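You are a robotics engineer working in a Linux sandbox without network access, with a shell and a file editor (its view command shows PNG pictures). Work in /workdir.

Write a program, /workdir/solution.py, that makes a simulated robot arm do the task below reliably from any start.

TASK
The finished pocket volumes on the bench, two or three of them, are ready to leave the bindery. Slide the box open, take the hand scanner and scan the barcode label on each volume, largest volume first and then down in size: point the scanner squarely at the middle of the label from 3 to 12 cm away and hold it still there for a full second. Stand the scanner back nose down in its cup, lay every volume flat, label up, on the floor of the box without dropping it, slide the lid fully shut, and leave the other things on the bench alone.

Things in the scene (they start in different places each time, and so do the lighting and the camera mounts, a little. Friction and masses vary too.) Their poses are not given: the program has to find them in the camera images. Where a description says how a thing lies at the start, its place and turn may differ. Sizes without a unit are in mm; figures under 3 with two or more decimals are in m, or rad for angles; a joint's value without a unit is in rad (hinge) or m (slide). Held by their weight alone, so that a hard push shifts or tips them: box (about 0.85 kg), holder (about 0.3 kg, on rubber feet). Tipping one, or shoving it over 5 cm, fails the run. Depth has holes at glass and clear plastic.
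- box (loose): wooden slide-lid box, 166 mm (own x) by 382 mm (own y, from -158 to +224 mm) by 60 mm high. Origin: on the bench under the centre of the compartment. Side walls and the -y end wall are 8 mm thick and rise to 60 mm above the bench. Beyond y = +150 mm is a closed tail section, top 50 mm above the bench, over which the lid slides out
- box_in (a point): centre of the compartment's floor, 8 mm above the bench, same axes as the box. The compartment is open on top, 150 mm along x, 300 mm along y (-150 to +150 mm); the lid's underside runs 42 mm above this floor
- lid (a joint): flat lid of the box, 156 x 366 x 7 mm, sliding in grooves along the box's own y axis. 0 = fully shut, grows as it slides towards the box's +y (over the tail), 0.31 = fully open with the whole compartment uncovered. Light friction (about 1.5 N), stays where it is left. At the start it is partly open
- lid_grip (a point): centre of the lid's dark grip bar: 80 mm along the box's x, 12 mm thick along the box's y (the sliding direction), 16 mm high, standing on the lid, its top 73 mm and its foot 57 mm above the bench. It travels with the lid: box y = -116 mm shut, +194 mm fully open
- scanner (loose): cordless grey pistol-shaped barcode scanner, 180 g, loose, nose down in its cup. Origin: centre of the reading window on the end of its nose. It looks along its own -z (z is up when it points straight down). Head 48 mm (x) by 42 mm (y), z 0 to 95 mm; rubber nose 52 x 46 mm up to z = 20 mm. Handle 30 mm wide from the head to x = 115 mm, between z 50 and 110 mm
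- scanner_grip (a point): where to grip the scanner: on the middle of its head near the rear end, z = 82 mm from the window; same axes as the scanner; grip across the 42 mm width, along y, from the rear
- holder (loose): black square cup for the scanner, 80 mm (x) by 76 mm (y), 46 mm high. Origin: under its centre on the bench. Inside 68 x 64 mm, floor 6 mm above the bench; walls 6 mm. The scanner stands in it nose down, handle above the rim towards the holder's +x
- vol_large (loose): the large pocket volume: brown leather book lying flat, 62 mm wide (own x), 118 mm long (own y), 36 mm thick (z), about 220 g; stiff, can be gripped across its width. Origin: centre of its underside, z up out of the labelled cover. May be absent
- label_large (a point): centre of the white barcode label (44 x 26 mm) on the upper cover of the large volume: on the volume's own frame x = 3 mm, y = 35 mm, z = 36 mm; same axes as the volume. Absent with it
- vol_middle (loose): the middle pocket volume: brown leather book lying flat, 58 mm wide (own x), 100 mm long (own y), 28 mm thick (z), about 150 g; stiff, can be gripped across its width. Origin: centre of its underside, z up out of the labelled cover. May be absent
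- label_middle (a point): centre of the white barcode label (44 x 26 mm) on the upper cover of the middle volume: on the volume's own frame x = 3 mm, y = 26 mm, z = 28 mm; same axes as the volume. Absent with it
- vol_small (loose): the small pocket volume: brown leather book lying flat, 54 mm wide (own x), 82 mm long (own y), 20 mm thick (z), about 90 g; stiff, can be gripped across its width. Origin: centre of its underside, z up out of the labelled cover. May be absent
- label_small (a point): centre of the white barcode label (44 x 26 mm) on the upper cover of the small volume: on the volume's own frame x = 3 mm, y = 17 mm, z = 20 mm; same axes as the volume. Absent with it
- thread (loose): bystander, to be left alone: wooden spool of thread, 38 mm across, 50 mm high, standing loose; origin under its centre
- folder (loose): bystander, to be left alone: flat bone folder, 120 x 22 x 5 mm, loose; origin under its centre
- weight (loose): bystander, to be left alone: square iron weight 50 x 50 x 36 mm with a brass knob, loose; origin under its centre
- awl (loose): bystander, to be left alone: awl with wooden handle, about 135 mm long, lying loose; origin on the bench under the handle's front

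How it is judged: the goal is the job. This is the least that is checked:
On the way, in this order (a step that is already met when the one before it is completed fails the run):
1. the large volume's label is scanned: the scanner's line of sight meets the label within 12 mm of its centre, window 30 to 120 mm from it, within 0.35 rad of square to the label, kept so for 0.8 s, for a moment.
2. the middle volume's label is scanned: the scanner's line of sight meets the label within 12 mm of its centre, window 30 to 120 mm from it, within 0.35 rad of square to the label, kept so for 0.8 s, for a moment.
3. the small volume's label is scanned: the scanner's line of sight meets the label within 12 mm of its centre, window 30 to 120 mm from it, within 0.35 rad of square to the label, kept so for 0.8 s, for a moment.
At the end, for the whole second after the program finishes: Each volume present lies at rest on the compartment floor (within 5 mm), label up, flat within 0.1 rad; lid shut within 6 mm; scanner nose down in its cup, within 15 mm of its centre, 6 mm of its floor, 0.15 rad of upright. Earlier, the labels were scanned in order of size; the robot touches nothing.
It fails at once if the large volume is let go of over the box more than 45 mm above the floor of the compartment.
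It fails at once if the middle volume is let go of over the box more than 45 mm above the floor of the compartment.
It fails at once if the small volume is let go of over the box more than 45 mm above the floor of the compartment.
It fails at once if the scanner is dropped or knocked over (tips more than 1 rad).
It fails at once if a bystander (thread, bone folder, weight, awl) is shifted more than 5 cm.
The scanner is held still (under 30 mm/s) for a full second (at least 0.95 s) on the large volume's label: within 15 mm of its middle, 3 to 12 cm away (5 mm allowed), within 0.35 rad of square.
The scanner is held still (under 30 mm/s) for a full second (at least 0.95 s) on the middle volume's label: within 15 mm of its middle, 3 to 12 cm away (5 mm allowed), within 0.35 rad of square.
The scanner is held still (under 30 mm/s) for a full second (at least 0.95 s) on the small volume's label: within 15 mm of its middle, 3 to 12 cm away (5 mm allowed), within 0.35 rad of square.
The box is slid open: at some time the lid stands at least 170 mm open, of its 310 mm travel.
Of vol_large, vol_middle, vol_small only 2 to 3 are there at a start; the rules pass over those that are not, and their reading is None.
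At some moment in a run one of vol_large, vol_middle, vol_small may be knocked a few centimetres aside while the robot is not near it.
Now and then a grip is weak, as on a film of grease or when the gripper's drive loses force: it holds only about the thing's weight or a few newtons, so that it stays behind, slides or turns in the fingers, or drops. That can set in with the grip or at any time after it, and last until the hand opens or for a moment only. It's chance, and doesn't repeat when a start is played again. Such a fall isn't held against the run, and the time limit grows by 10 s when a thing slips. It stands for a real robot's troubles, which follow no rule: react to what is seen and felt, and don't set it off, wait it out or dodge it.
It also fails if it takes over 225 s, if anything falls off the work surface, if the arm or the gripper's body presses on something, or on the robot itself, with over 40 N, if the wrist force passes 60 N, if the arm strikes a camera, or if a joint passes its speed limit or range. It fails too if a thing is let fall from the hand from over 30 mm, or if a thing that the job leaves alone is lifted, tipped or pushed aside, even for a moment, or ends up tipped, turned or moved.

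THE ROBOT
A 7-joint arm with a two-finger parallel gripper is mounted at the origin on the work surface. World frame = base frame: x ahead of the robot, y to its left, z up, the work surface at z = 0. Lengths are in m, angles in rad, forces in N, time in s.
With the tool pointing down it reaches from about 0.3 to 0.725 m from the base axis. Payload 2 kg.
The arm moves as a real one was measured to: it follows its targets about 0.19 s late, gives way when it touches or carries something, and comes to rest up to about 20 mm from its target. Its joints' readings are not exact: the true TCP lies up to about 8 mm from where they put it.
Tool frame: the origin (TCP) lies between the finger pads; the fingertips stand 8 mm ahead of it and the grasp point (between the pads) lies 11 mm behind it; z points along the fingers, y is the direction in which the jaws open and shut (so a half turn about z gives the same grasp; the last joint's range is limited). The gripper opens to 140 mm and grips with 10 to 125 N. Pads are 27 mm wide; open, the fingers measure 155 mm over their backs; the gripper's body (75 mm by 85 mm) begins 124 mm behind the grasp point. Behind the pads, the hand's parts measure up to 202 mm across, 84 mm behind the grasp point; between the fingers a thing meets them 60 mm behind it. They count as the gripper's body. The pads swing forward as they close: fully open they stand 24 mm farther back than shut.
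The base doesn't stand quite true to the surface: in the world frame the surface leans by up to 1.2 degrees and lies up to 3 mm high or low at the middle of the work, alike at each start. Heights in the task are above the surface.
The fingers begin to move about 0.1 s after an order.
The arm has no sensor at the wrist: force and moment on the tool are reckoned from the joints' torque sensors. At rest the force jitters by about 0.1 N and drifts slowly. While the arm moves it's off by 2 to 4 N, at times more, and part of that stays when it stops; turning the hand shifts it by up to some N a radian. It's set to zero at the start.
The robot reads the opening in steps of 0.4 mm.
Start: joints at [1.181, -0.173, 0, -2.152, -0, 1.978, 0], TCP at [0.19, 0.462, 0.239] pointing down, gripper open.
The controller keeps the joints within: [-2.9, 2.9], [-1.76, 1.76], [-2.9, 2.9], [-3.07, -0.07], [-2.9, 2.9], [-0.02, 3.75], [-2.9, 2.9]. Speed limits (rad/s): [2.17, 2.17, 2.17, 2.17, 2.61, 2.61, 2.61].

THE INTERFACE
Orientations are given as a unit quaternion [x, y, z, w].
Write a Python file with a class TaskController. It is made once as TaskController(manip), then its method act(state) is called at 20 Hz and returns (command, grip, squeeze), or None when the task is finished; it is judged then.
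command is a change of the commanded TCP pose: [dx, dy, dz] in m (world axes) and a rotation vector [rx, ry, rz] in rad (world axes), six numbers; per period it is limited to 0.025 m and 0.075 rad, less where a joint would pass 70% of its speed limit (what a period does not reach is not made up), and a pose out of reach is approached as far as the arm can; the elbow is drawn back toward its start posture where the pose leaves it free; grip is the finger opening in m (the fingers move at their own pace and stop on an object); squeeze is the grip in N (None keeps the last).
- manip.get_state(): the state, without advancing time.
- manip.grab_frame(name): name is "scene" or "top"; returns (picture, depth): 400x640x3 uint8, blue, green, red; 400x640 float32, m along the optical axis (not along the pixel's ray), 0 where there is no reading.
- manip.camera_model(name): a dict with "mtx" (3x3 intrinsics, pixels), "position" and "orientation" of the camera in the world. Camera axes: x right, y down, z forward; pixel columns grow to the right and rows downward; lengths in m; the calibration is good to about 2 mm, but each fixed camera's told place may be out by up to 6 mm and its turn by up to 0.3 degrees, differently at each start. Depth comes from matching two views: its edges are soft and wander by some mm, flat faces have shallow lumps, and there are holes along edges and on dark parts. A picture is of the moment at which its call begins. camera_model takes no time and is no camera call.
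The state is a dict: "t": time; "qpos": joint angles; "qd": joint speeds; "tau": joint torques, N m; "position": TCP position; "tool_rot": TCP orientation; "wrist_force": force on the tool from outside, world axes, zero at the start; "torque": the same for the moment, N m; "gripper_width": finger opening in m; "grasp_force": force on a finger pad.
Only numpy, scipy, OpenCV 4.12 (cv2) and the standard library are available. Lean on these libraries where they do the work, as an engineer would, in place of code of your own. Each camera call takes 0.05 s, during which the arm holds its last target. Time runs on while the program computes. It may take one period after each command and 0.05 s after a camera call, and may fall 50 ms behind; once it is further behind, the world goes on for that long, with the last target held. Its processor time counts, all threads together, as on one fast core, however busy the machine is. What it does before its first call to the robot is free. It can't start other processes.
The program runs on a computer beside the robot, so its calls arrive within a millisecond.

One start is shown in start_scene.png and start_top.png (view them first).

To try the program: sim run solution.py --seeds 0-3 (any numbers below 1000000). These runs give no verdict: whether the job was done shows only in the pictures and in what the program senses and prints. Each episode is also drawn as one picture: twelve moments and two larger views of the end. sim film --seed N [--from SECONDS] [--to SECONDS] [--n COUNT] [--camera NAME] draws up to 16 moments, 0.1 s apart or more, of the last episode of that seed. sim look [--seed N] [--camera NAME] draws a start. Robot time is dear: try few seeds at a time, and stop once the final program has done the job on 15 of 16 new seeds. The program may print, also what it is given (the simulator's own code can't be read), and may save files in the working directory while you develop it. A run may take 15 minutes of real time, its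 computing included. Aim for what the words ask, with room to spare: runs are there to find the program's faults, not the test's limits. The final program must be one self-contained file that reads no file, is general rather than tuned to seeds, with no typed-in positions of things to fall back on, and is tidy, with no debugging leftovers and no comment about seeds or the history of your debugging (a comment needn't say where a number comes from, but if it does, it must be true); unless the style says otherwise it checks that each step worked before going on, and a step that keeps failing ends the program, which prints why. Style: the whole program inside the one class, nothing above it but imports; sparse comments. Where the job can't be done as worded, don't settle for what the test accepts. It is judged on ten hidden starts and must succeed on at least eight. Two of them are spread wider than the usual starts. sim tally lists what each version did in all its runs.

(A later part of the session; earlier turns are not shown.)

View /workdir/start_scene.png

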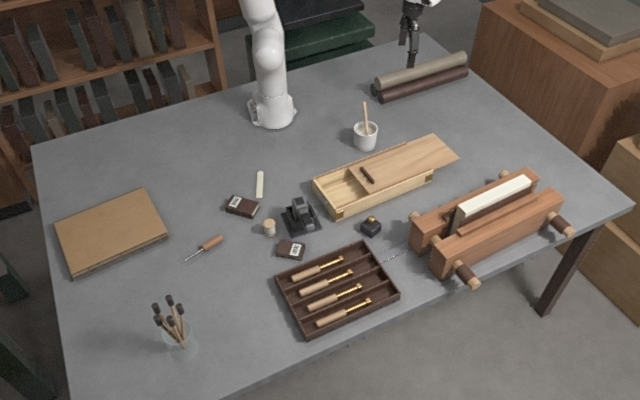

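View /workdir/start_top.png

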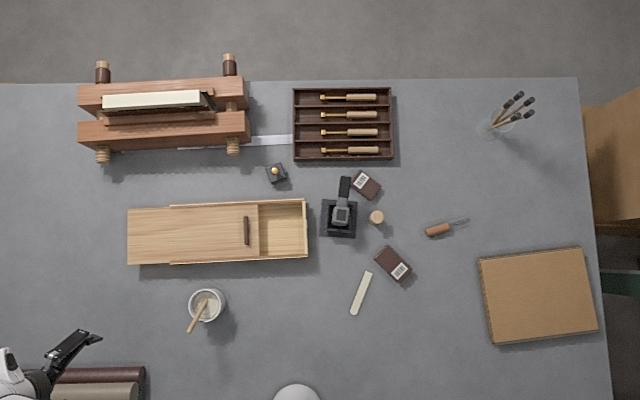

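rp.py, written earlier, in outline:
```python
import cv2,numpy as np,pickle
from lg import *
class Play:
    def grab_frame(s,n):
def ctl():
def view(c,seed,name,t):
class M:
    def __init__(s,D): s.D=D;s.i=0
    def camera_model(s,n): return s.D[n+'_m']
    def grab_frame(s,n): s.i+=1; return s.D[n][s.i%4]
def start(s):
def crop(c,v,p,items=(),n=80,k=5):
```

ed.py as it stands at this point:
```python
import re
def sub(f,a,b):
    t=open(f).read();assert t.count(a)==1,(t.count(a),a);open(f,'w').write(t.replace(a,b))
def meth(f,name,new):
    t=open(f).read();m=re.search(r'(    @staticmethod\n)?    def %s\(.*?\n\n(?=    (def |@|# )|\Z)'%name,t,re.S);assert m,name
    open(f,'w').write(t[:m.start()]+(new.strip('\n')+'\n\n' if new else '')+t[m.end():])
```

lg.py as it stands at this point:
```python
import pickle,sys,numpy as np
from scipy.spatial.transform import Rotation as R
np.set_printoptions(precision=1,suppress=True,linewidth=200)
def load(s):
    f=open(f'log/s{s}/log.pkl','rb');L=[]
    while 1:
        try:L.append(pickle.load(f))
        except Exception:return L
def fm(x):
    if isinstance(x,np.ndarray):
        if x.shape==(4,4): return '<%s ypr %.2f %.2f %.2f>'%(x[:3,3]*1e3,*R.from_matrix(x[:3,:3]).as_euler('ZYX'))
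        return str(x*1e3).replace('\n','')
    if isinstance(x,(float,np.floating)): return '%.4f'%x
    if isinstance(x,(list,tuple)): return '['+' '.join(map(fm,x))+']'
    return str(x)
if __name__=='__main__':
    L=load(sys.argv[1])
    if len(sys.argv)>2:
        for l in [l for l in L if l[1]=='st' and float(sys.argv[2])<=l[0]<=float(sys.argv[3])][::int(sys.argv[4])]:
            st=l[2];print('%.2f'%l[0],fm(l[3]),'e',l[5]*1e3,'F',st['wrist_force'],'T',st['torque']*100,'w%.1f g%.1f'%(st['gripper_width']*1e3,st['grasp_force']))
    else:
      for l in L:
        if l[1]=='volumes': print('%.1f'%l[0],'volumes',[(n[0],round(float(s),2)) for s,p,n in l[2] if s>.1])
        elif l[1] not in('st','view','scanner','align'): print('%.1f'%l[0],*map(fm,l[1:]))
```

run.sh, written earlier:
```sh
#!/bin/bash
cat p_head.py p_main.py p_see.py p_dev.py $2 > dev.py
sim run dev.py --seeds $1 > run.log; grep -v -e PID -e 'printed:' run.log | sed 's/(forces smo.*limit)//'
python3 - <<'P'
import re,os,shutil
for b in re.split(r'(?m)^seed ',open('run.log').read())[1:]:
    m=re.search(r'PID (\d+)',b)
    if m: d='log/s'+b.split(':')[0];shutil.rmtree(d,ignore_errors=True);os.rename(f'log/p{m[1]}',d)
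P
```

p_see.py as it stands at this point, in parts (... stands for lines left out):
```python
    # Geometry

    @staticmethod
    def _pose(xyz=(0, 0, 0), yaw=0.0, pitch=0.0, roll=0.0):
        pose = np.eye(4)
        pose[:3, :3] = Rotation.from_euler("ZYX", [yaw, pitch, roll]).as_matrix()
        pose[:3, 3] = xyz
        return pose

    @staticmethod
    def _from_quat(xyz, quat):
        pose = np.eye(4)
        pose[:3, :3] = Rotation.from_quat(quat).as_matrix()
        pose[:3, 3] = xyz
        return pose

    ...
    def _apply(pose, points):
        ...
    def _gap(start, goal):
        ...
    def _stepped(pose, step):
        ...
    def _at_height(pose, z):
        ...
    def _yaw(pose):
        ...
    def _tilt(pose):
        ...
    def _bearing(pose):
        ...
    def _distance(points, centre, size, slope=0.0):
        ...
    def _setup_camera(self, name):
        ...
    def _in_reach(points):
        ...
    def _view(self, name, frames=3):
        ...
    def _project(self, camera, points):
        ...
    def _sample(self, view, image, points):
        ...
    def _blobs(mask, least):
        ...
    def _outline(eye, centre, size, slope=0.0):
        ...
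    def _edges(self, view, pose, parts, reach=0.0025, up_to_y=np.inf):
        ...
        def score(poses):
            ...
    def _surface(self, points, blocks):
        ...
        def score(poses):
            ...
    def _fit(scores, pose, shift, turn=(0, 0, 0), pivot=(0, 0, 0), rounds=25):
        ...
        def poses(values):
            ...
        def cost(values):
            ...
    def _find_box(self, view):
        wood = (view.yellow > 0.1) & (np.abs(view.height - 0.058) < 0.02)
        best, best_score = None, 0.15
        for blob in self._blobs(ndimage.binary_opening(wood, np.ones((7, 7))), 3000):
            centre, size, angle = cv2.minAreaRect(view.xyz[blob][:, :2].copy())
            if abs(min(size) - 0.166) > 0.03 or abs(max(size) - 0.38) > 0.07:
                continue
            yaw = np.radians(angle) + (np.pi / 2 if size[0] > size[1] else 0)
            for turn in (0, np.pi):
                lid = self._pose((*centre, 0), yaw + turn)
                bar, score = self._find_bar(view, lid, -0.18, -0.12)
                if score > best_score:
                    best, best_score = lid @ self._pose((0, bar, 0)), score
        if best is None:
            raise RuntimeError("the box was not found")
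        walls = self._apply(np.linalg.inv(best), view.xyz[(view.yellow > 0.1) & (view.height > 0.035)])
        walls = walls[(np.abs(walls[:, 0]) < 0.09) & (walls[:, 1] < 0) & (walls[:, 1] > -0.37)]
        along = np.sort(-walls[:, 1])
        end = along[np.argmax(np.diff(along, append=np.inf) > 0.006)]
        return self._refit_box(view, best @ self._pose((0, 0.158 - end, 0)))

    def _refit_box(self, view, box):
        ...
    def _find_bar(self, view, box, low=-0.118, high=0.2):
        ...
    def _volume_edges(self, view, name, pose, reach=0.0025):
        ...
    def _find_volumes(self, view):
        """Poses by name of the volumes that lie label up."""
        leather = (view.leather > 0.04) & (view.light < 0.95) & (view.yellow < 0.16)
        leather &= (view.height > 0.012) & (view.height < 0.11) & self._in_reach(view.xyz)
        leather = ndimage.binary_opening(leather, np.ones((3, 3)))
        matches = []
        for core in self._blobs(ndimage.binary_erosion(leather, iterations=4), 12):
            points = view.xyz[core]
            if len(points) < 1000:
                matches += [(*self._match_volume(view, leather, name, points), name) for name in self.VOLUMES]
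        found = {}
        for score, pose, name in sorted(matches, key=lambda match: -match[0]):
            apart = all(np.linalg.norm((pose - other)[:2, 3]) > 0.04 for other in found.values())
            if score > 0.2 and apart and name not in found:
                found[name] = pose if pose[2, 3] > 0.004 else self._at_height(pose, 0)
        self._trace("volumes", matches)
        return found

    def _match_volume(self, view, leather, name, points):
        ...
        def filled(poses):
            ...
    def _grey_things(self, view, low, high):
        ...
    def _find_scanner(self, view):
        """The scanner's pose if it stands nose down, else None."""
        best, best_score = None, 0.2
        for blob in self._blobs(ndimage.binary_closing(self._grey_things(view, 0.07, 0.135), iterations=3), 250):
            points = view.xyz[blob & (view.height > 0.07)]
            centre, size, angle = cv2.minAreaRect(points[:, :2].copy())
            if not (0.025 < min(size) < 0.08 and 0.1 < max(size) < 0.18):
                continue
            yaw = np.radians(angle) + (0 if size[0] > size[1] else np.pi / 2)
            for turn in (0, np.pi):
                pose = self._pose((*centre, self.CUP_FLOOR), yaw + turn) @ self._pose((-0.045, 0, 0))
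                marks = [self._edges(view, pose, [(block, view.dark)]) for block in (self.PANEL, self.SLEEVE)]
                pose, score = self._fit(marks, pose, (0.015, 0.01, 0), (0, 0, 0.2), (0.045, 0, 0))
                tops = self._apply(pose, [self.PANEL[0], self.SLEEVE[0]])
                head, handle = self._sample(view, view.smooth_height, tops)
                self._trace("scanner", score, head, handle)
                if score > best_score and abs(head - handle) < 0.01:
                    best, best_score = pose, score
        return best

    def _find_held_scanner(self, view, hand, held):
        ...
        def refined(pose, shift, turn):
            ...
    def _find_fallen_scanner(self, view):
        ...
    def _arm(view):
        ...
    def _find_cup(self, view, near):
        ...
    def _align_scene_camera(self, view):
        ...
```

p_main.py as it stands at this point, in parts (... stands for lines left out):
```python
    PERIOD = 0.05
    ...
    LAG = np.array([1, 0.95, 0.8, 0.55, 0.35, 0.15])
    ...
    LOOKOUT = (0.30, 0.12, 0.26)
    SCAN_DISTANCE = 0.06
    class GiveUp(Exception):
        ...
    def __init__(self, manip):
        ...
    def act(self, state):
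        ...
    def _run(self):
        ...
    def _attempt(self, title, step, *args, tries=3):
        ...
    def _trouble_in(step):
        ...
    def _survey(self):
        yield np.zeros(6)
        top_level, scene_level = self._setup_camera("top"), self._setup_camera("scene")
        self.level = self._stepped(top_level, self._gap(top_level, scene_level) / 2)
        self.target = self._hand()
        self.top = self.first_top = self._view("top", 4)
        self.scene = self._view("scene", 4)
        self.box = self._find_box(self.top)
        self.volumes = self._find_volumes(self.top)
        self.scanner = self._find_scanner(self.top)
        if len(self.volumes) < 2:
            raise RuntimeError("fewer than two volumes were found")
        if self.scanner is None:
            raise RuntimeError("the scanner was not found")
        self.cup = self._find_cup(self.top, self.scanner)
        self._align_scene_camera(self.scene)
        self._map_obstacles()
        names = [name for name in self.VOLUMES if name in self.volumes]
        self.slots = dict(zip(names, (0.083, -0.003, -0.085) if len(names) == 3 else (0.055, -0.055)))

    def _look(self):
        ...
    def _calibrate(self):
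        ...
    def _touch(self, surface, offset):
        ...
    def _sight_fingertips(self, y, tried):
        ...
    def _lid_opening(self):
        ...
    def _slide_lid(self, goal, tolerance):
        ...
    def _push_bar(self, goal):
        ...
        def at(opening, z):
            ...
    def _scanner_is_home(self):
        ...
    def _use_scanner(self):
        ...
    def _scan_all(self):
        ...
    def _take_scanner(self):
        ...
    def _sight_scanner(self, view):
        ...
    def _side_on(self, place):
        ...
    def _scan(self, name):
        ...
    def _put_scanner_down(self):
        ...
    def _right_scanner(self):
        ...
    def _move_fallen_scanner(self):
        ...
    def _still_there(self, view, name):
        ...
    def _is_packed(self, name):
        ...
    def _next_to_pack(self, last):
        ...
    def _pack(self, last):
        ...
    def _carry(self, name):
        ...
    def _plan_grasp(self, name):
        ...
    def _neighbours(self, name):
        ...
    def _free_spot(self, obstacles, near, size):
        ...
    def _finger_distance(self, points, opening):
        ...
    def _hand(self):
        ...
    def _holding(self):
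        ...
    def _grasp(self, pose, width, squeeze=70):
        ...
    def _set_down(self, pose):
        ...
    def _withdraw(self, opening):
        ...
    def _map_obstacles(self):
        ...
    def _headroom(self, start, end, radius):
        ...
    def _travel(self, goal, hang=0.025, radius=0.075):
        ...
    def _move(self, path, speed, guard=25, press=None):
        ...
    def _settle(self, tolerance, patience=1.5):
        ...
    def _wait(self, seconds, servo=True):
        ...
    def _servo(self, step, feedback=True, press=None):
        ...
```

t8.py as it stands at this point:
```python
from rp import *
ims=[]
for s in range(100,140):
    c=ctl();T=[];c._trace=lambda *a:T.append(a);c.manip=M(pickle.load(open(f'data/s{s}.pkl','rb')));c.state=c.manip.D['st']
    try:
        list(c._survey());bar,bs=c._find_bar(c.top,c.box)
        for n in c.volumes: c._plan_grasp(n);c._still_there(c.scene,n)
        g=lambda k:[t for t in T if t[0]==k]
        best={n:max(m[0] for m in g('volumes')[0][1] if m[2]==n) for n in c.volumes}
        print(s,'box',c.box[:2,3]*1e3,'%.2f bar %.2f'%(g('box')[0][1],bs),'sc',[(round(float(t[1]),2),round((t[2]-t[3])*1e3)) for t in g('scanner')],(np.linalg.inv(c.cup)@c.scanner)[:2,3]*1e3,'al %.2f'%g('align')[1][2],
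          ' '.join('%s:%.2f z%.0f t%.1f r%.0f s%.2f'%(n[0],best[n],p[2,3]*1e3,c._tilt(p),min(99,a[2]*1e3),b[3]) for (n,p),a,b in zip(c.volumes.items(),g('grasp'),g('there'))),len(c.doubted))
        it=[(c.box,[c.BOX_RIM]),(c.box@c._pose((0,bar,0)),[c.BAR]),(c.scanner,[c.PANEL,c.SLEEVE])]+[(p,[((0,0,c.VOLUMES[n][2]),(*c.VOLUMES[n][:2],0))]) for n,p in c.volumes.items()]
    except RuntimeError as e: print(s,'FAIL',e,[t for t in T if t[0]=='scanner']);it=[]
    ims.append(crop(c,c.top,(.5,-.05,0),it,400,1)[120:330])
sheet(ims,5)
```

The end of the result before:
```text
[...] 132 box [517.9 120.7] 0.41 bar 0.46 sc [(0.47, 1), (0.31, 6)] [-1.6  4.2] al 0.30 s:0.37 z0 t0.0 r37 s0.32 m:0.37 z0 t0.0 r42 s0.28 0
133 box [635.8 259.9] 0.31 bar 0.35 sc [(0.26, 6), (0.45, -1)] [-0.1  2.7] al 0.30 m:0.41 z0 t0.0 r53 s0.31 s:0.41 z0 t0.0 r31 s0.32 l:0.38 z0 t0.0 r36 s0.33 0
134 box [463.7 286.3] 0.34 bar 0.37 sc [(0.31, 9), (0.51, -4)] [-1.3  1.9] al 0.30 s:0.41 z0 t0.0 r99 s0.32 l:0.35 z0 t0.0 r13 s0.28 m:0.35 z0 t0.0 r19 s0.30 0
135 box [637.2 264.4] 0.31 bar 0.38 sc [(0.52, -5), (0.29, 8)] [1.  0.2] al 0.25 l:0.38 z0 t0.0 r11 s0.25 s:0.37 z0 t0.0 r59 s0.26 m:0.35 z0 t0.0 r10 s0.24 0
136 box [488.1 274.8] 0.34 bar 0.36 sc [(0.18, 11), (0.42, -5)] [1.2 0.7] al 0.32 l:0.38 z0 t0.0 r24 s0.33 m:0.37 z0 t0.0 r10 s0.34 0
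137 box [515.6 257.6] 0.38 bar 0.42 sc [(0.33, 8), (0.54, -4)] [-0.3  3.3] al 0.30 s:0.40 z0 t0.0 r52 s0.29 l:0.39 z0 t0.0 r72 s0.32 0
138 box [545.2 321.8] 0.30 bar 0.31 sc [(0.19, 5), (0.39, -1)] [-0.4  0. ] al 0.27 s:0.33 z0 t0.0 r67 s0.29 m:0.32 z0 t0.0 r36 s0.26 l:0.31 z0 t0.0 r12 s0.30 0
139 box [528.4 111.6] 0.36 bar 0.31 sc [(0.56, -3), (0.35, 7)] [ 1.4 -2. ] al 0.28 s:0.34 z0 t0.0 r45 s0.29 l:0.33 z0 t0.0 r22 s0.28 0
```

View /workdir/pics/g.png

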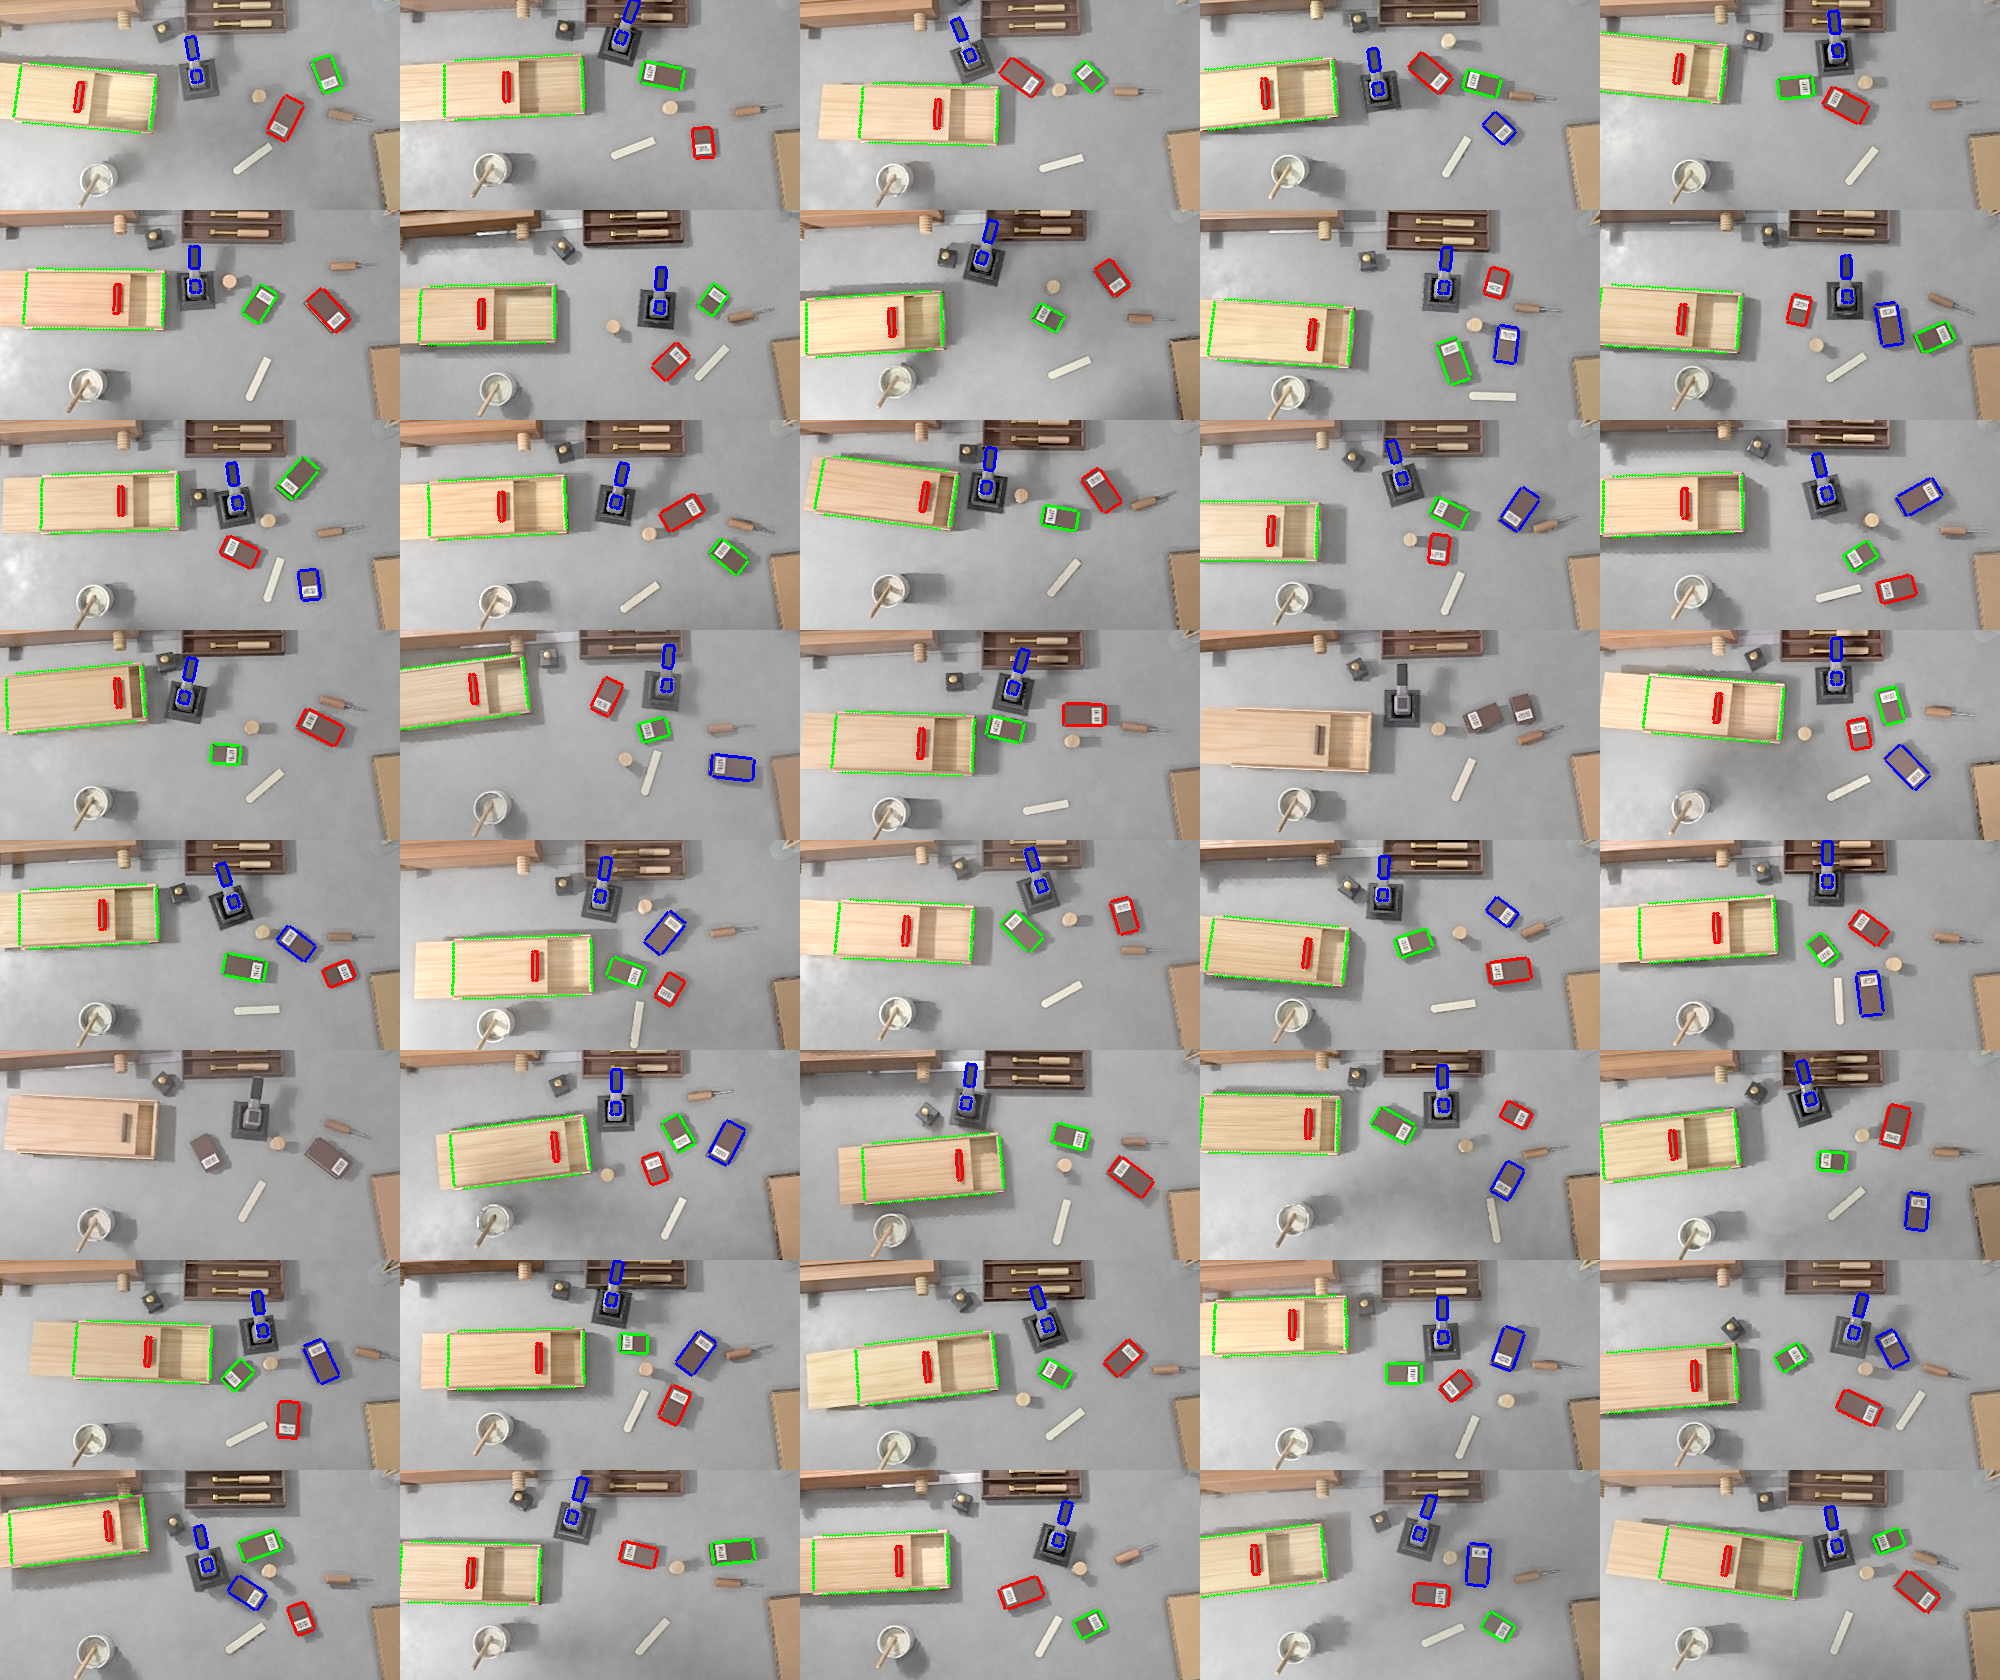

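```bash
cd /workdir; cat > t9.py <<'E'
from rp import *
for s in [118,125,11,13,1,6,8]+list(range(100,112)):
    c=ctl();c.manip=M(pickle.load(open(f'data/s{s}.pkl','rb')));c.state=c.manip.D['st']
    try: list(c._survey())
    except RuntimeError: pass
    o=[]
    for v in (c.top,c.scene):
        r=np.hypot(v.xyz[...,0],v.xyz[...,1]);k=(r<.12)&(v.height>.03)&(v.height<.4)&(v.light>.6)&((v.colour*v.camera.grey).max(-1)<245)
        f=lambda k:'(%.3f %.3f %.2f)'%(np.median(v.leather[k]),np.median(v.yellow[k]),np.median(v.light[k]))
        o+=[k.sum(),f(k)]
    v=c.top
    if c.volumes:
        n,p=list(c.volumes.items())[0]
        for q in (np.add(c.LABELS[n],(0,0,0)),(0,-.015,c.VOLUMES[n][2])): o.append('[%.3f %.3f %.2f]'%tuple(c._sample(v,cv2.blur(i,(5,5)),c._apply(p,[q]))[0] for i in(v.leather,v.yellow,v.light)))
    print(s,v.camera.grey,*o)
E
python3 t9.py
```

```text
118 [131.3 134.7 130.3] 635 (0.039 0.002 0.93) 2810 (0.037 0.003 0.88) [0.037 0.012 1.14] [0.222 0.040 0.54]
125 [128.  130.7 127. ] 591 (0.040 -0.012 1.11) 2617 (0.039 -0.009 1.02)
11 [136.3 140.3 138.7] 394 (0.035 -0.009 1.21) 2740 (0.036 -0.006 1.07) [0.009 0.033 1.07] [0.199 0.035 0.56]
13 [126.7 124.7 123.3] 562 (0.017 0.006 1.23) 2461 (0.016 0.008 1.11) [0.042 0.017 1.03] [0.157 0.038 0.58]
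1 [125. 123. 127.] 381 (-0.029 0.020 1.55) 2669 (-0.026 0.021 1.52) [-0.028 0.031 1.25] [0.169 0.075 0.62]
6 [125.  125.7 125. ] 369 (0.006 0.004 0.93) 2359 (0.012 0.005 0.93) [-0.007 0.046 1.09] [0.139 0.028 0.64]
8 [137.7 134.7 134. ] 476 (0.016 0.019 1.00) 2479 (0.014 0.020 0.92) [0.004 0.042 1.14] [0.181 0.062 0.63]
100 [127.  126.  130.3] 494 (-0.005 0.014 1.05) 2424 (-0.002 0.016 1.06) [-0.030 0.032 1.22] [0.102 0.042 0.71]
101 [130.3 128.7 130. ] 612 (0.005 0.015 1.06) 2520 (0.003 0.017 0.90) [0.012 0.011 1.17] [0.197 0.061 0.56]
102 [118.7 119.7 121.3] 340 (0.021 0.010 0.94) 2563 (0.022 0.013 0.85) [0.018 -0.002 1.21] [0.162 0.037 0.60]
103 [133.3 132.  137.3] 655 (-0.028 0.019 1.21) 2504 (-0.033 0.024 1.04) [-0.040 0.034 1.16] [0.128 0.062 0.59]
104 [133.  128.3 131.7] 510 (0.001 0.027 0.84) 2661 (-0.005 0.028 0.86) [-0.038 0.059 1.02] [0.140 0.065 0.62]
105 [124.7 125.3 125. ] 368 (0.027 0.012 0.89) 2623 (0.023 0.012 0.89) [0.028 0.001 1.19] [0.188 0.046 0.61]
106 [133.5 129.3 132.7] 427 (-0.012 0.018 1.27) 2640 (-0.007 0.016 1.17) [-0.013 0.019 1.14] [0.152 0.058 0.55]
107 [123.8 119.  119.7] 587 (-0.018 0.025 1.23) 2512 (-0.017 0.027 0.99) [-0.019 0.031 0.96] [0.136 0.065 0.51]
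108 [131.7 129.  133. ] 104 (-0.003 0.014 1.12) 2611 (-0.006 0.017 1.10) [-0.007 0.011 1.16] [0.140 0.049 0.66]
109 [130.3 129.  130.3] 546 (-0.008 0.014 1.26) 2784 (-0.002 0.011 1.09) [-0.007 0.013 1.06] [0.172 0.065 0.50]
110 [119.7 117.7 120.3] 279 (-0.011 0.020 0.82) 2570 (-0.009 0.019 0.85) [-0.013 0.025 1.13] [0.171 0.065 0.53]
111 [122.  120.3 118.7] 506 (0.008 0.017 0.93) 2465 (0.011 0.020 0.90) [0.019 0.023 1.10] [0.196 0.061 0.52]
```

```bash
cd /workdir; python3 - <<'E'
from ed import *
sub('p_see.py','''    @staticmethod
    def _in_reach(''','''    def _balance_white(self):
        """The bench has a tint of its own; the robot's base is neutral."""
        view = self._view("scene", 2)
        base = (np.linalg.norm(view.xyz[..., :2], axis=-1) < 0.12) & (view.height > 0.03) & (view.light > 0.6)
        tint = np.median(view.colour[base] / view.light[base, None], axis=0)
        for camera in self.cameras.values():
            camera.grey = camera.grey * tint

    @staticmethod
    def _in_reach(''')
sub('p_main.py','''        self.target = self._hand()
        self.top =''','''        self.target = self._hand()
        self._balance_white()
        self.top =''')
sub('p_see.py','(view.leather > 0.04) & (view.light < 0.95)','(view.leather > 0.05) & (view.light < 1.0)')
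sub('p_see.py','''                tops = self._apply(pose, [self.PANEL[0], self.SLEEVE[0]])
                head, handle = self._sample(view, view.smooth_height, tops)
                self._trace("scanner", score, head, handle)
                if score > best_score and abs(head - handle) < 0.01:
                    best, best_score = pose, score
        return best
''','''                if score > best_score:
                    best, best_score = pose, score
        if best is None:
            return None
        head, handle = self._sample(view, view.smooth_height, self._apply(best, [self.PANEL[0], self.SLEEVE[0]]))
        self._trace("scanner", best_score, head, handle)
        return best if -0.009 < handle - head < 0.014 else None
''')
E
sed -i 's/for s in range(100,140)/for s in [*range(16),*range(100,140)]/' t8.py; OMP_NUM_THREADS=1 python3 t8.py | sed 's/ z0 t0.0//g' > t8.log; grep -c FAIL t8.log; grep -E '^(118|125|100|138|6|13) ' t8.log; grep ' z' t8.log; awk '{n=gsub(/[lms]:/,"");printf "%s:%d ",$1,n}' t8.log; echo
cat > chk.py <<'E'
import sys
from rp import *
ims=[]
for s in sys.argv[1:]:
    c=ctl();a=view(c,s,'top',0);b=view(c,s,'top',999);a.colour=np.dstack([a.light,a.light,b.light]);ims.append(crop(c,a,(.5,-.05,0),[],400,2)[200:700])
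sheet(ims,2)
E
./run.sh 113,116,125,127; for s in 113 116 125 127; do python3 lg.py $s | grep -E 'lid|down|right|MOVED|packed|grasp|scan '; done; python3 chk.py 113 116 125 127
```

View /workdir/pics/g.png

```text
0
6 box [493.8 269.8] 0.29 bar 0.38 sc [(0.39, -4)] [-2.2 -2.7] al 0.29 l:0.36 r58 s0.29 m:0.35 r42 s0.29 0
13 box [605.5 287.5] 0.30 bar 0.34 sc [(0.34, -1)] [-2.7 -1.9] al 0.34 m:0.39 r49 s0.35 l:0.39 r14 s0.35 s:0.39 r52 s0.33 0
100 box [518.3 237.8] 0.32 bar 0.32 sc [(0.44, -2)] [-2.   3.8] al 0.31 m:0.35 r59 s0.33 l:0.32 r19 s0.30 0
118 box [472.6 194.6] 0.35 bar 0.29 sc [(0.59, -5)] [ 1.2 -2. ] al 0.34 s:0.44 r15 s0.33 m:0.44 r14 s0.35 0
125 box [564.  232.1] 0.32 bar 0.33 sc [(0.49, 0)] [-2.4  1.4] al 0.32 m:0.41 r43 s0.33 l:0.38 r10 s0.31 0
138 box [544.9 323.1] 0.28 bar 0.30 sc [(0.39, -1)] [-0.4  0. ] al 0.27 s:0.32 r71 s0.28 m:0.31 r36 s0.26 l:0.30 r12 s0.29 0
0:3 1:3 2:3 3:3 4:2 5:3 6:2 7:3 8:3 9:2 10:3 11:2 12:3 13:3 14:3 15:2 100:2 101:2 102:2 103:3 104:2 105:2 106:2 107:2 108:3 109:3 110:3 111:2 112:2 113:3 114:3 115:2 116:3 117:2 118:2 119:3 120:3 121:3 122:2 123:3 124:3 125:2 126:3 127:2 128:3 129:3 130:3 131:3 132:2 133:3 134:3 135:3 136:2 137:2 138:3 139:2 
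seed 113: ran (169.15 s, 8.4 s of it while the program computed)
  peaks : {'wrist_N': 13.19, 'joint_speed': 0.71}
    74.6 s: a try to pack the large volume failed: it seems to have been moved
    94.2 s: a try to pack the large volume failed: the large volume does not lie in its place yet
    101.6 s: a try to pack the large volume failed: it seems to have been moved
    Done: volumes scanned and packed, scanner in its cup, lid shut.
seed 116: ran (146.02 s, 5.12 s of it while the program computed)
  peaks : {'wrist_N': 12.12, 'joint_speed': 0.71}
    91.3 s: a try to pack the large volume failed: it is not to be seen label up
    Done: volumes scanned and packed, scanner in its cup, lid shut.
seed 125: ran (116.76 s, 3.26 s of it while the program computed)
  peaks : {'wrist_N': 12.78, 'joint_speed': 0.71}
    Done: volumes scanned and packed, scanner in its cup, lid shut.
seed 127: ran (118.78 s, 3.33 s of it while the program computed)
  peaks : {'wrist_N': 12.11, 'joint_speed': 0.71}
    Done: volumes scanned and packed, scanner in its cup, lid shut.
seed 113 drawn, picture: /workdir/pics/film_83_113.png
seed 116 drawn, picture: /workdir/pics/film_83_116.png
seed 125 drawn, picture: /workdir/pics/film_83_125.png
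seed 127 drawn, picture: /workdir/pics/film_83_127.png
4 run
19.5 lid <[490.4 341.8   0. ] ypr -0.01 0.00 0.00> 0.0855 0.3202
25.1 lidz 0.0645 0.0319
30.7 lidend <[ -0.5 187.6  65.6] ypr 0.00 -0.03 0.00>
34.7 lid <[489.2 341.2   0. ] ypr 0.00 0.00 0.00> 0.3005 0.3032
47.2 scan large [ -0.3  -0.3 -59.6   0.2] 0.0020
51.8 scan middle [  2.3   1.6 -59.5   0.6] 0.0074
56.1 scan small [ -0.2   0.7 -59.3   0.5] 0.0023
62.5 cupdown -0.0181
65.9 packed large <[  61.1 -733.6    0. ] ypr 0.95 0.00 0.00> [-7.1 -8.5 -7.7 -9. ] False
65.9 grasp large 0.0142 <[ -0.  -43.    9.6] ypr -1.57 0.00 0.00> 0.0830
74.6 packed large <[  62.7 -733.5    0. ] ypr 0.95 0.00 0.00> [-7.3 -8.  -8.6 -7.6] False
74.6 packed large <[  61.1 -734.6    0. ] ypr 0.95 0.00 0.00> [-7.3 -8.  -8.6 -7.6] False
74.6 grasp large 0.0182 <[ 0.  43.   9.6] ypr -1.57 0.00 0.00> 0.0830
90.9 down large 0.0014
94.2 packed large <[-1.6 77.   7.6] ypr 1.49 0.00 0.00> [-2.  -1.1 -2.  -0.4] True
94.2 packed large <[-1.7 76.1  7.6] ypr 1.49 0.00 0.00> [-2.  -1.1 -2.  -0.4] True
94.2 grasp large 0.0004 <[ 0.   0.  13.6] ypr -1.57 0.00 0.00> 0.0830
101.6 packed large <[-1.9 77.2  7.5] ypr 1.49 0.00 0.00> [-0.2  0.3 -1.8  0.5] True
101.6 packed large <[-1.8 77.1  7.5] ypr 1.49 0.00 0.00> [-0.2  0.3 -1.8  0.5] True
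101.6 grasp large 0.0002 <[0.  0.  9.6] ypr -1.57 0.00 0.00> 0.0830
113.8 down large 0.0002
117.2 packed large <[-1.1 78.3  7.6] ypr 1.56 0.00 0.00> [-0.1 -0.6 -2.4 -1.9] False
117.2 packed large <[-1.2 78.8  7.6] ypr 1.56 0.00 0.00> [-0.1 -0.6 -2.4 -1.9] False
117.2 packed middle <[  52.6 -530.8    0. ] ypr -0.47 0.00 0.00> [ -7.  -12.3 -10.4 -10.1] False
117.2 grasp middle 0.0187 <[ 0.   0.  10.1] ypr 1.57 0.00 0.00> 0.0790
131.6 down middle 0.0020
134.8 packed large <[-1.1 78.7  9. ] ypr 1.57 0.00 0.00> [-0.5 -0.7 -0.7 -0.4] False
134.8 packed middle <[ 2.6 -6.9  7.5] ypr -1.55 0.00 0.00> [-0.9 -1.5 -1.2  1.3] False
134.8 packed large <[-1.1 78.8  9. ] ypr 1.57 0.00 0.00> [-0.5 -0.7 -0.7 -0.4] False
134.8 packed middle <[ 2.7 -6.9  7.5] ypr -1.55 0.00 0.00> [-0.9 -1.5 -1.2  1.3] False
134.8 packed small <[ -51.1 -502.4    0. ] ypr 1.42 0.00 0.00> [-10.7 -11.1  -9.6  -8. ] False
134.8 grasp small 0.0115 <[ 0.   0.  10.6] ypr -1.57 0.00 0.00> 0.0750
148.3 down small 0.0005
151.5 packed large <[-1.1 78.   7.8] ypr 1.56 0.00 0.00> [-0.5 -0.3 -2.9  0.3] False
151.5 packed middle <[ 2.6 -7.7  7.8] ypr -1.55 0.00 0.00> [-0.7 -1.7 -0.5  2.3] False
151.5 packed small <[ -2.9 -89.5   6.8] ypr 1.55 0.00 0.00> [-1.6 -1.3 -5.7 -5.2] False
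151.5 lid <[489.1 340.9   0. ] ypr 0.00 0.00 0.00> 0.3005 0.3102
157.2 lidz 0.0647 0.0188
164.4 lidend <[   1.5 -118.1   65.6] ypr -0.00 -0.02 0.01>
167.7 lid <[491.8 336.2   0. ] ypr 0.02 0.00 0.00> -0.0020 0.2291
19.1 lid <[617.5 310.9   0. ] ypr 0.11 0.00 0.00> 0.1005 0.3638
25.5 lidz 0.0667 0.2445
30.8 lidend <[  0.8 187.3  68.3] ypr 0.00 -0.25 0.00>
34.7 lid <[619.6 310.4   0. ] ypr 0.11 0.00 0.00> 0.3040 0.4222
47.1 scan large [  0.3   0.9 -60.1   0.2] 0.0021
60.0 scan middle [ -1.4  -1.  -59.8   0.2] 0.0064
63.7 scan small [ -0.1   2.7 -59.    0.5] 0.0055
68.5 cupdown 0.0003
71.9 packed large <[-318.8 -695.1    0. ] ypr -0.26 0.00 0.00> [ -7.2 -11.9  -8.4  -8.5] False
71.9 grasp large 0.0439 <[0.  0.  9.6] ypr -1.57 0.00 0.00> 0.0830
87.8 down large 0.0013
93.1 packed large <[-0.5 82.4  9.1] ypr 1.61 0.00 0.00> [-1.  -2.3 -2.5 -1.5] False
93.1 packed large <[-0.5 82.5  9.1] ypr 1.61 0.00 0.00> [-1.  -2.3 -2.5 -1.5] False
93.1 packed middle <[ -40.6 -440.1    0. ] ypr 0.98 0.00 0.00> [ -9.   -9.7 -13.9  -9.7] False
93.1 grasp middle 0.0131 <[ 0.  34.  10.1] ypr -1.57 0.00 0.00> 0.0790
107.4 down middle 0.0007
110.6 packed middle <[-0.1 -3.6  9. ] ypr 1.56 0.00 0.00> [-2.  -1.5  2.2 -1.4] False
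110.6 packed middle <[-0.1 -3.7  9. ] ypr 1.56 0.00 0.00> [-2.  -1.5  2.2 -1.4] False
110.6 packed small <[-182.2 -495.5    0. ] ypr 0.12 0.00 0.00> [-10.8  -9.8  -9.1 -12.7] False
110.6 grasp small 0.0108 <[ 0.   0.  10.6] ypr -1.57 0.00 0.00> 0.0750
124.7 down small 0.0009
128.0 packed large <[-0.6 82.5  9.2] ypr 1.61 0.00 0.00> [-1.4 -0.8 -1.  -2.6] False
128.0 packed middle <[-0.  -3.6  8.8] ypr 1.56 0.00 0.00> [-2.3 -3.7  0.5 -3. ] False
128.0 packed small <[ -1.2 -86.2   7.3] ypr 1.61 0.00 0.00> [-1.3 -0.6 -4.2 -0.8] False
128.0 lid <[619.6 310.6   0. ] ypr 0.11 0.00 0.00> 0.3035 0.4204
133.9 lidz 0.0677 0.2457
141.1 lidend <[   1.6 -119.9   67.5] ypr -0.00 -0.25 0.00>
144.6 lid <[622.2 304.6   0. ] ypr 0.12 0.00 0.00> 0.0000 0.3304
18.9 lid <[564.1 232.    0. ] ypr -0.08 0.00 0.00> 0.0435 0.3335
23.6 lidz 0.0638 0.0000
29.9 lidend <[ -0.3 187.3  65.3] ypr -0.00 0.00 -0.00>
33.6 lid <[562.6 233.5   0. ] ypr -0.07 0.00 0.00> 0.3010 0.3345
46.1 scan large [ -4.3   2.5 -59.7   1.1] 0.0127
48.6 scan large [ -0.3   0.  -59.9   0. ] 0.0008
53.7 scan middle [ -1.3   0.8 -59.5   0.3] 0.0035
59.4 cupdown 0.0007
62.8 packed large <[ -53.8 -656.7    0. ] ypr 2.53 0.00 0.00> [-11.2  -9.7 -11.2  -8.6] False
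62.8 grasp large 0.0117 <[ 0.  21.5  9.6] ypr -1.57 0.00 0.00> 0.0830
78.7 down large 0.0015
82.0 packed large <[ 4.2 54.   7.9] ypr 1.62 0.00 0.00> [-1.6 -0.4 -1.4  0.9] False
82.0 packed large <[ 4.2 54.   7.9] ypr 1.62 0.00 0.00> [-1.6 -0.4 -1.4  0.9] False
82.0 packed middle <[ -54.5 -306.7    0. ] ypr 2.11 0.00 0.00> [ -9.1  -8.8 -13.7 -10.1] False
82.0 grasp middle 0.0464 <[ 0.   0.  10.1] ypr -1.57 0.00 0.00> 0.0790
96.2 down middle 0.0008
99.3 packed large <[ 4.3 54.6  7. ] ypr 1.62 0.00 0.00> [-1.7 -1.8 -1.8  0.8] False
99.3 packed middle <[  3.  -56.4   5.4] ypr 1.58 0.00 0.00> [-0.2 -1.1 -1.3 -0.3] False
99.3 lid <[562.8 233.6   0. ] ypr -0.07 0.00 0.00> 0.3010 0.3341
104.8 lidz 0.0646 0.0000
112.0 lidend <[   3.  -119.1   65. ] ypr 0.00 -0.01 0.00>
115.3 lid <[564.8 229.1   0. ] ypr -0.06 0.00 0.00> -0.0005 0.3197
19.2 lid <[475.3 104.7   0. ] ypr 0.10 0.00 0.00> 0.0745 0.3992
24.4 lidz 0.0639 0.0000
30.1 lidend <[  0.6 186.1  65.1] ypr 0.00 -0.00 -0.00>
33.4 lid <[475.6 106.    0. ] ypr 0.10 0.00 0.00> 0.2940 0.5104
46.4 scan large [ -0.3  -0.2 -59.8   0.4] 0.0022
59.1 scan middle [ -0.5  -0.7 -59.7   0.2] 0.0038
65.2 cupdown 0.0008
68.3 packed large <[ -77.1 -521.     0. ] ypr -0.77 0.00 0.00> [-10.9  -7.8  -8.7 -13.3] False
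68.3 grasp large 0.0132 <[ 0.  21.5  9.6] ypr 1.57 0.00 0.00> 0.0830
82.6 down large 0.0007
85.6 packed large <[ 1.9 49.7  7.2] ypr -1.56 0.00 0.00> [-0.5 -0.6 -1.6 -1.6] False
85.6 packed large <[ 1.9 49.8  7.2] ypr -1.56 0.00 0.00> [-0.5 -0.6 -1.6 -1.6] False
85.6 packed middle <[  99.7 -311.9    0. ] ypr 2.79 0.00 0.00> [-10.2 -10.   -7.9  -7.8] False
85.6 grasp middle 0.0467 <[ 0.   0.  10.1] ypr -1.57 0.00 0.00> 0.0790
98.9 down middle 0.0008
101.8 packed large <[ 2.  49.7  5.9] ypr -1.55 0.00 0.00> [-1.1 -0.5 -1.3 -3.6] False
101.8 packed middle <[  4.1 -58.9   8.5] ypr 1.55 0.00 0.00> [-0.5  0.7 -2.3 -2. ] False
101.8 lid <[475.6 105.9   0. ] ypr 0.10 0.00 0.00> 0.2940 0.5114
107.0 lidz 0.0641 0.0000
114.1 lidend <[  -0.6 -119.8   65. ] ypr -0.00 0.00 0.00>
117.3 lid <[477.7  98.4   0. ] ypr 0.09 0.00 0.00> 0.0010 0.3758
```

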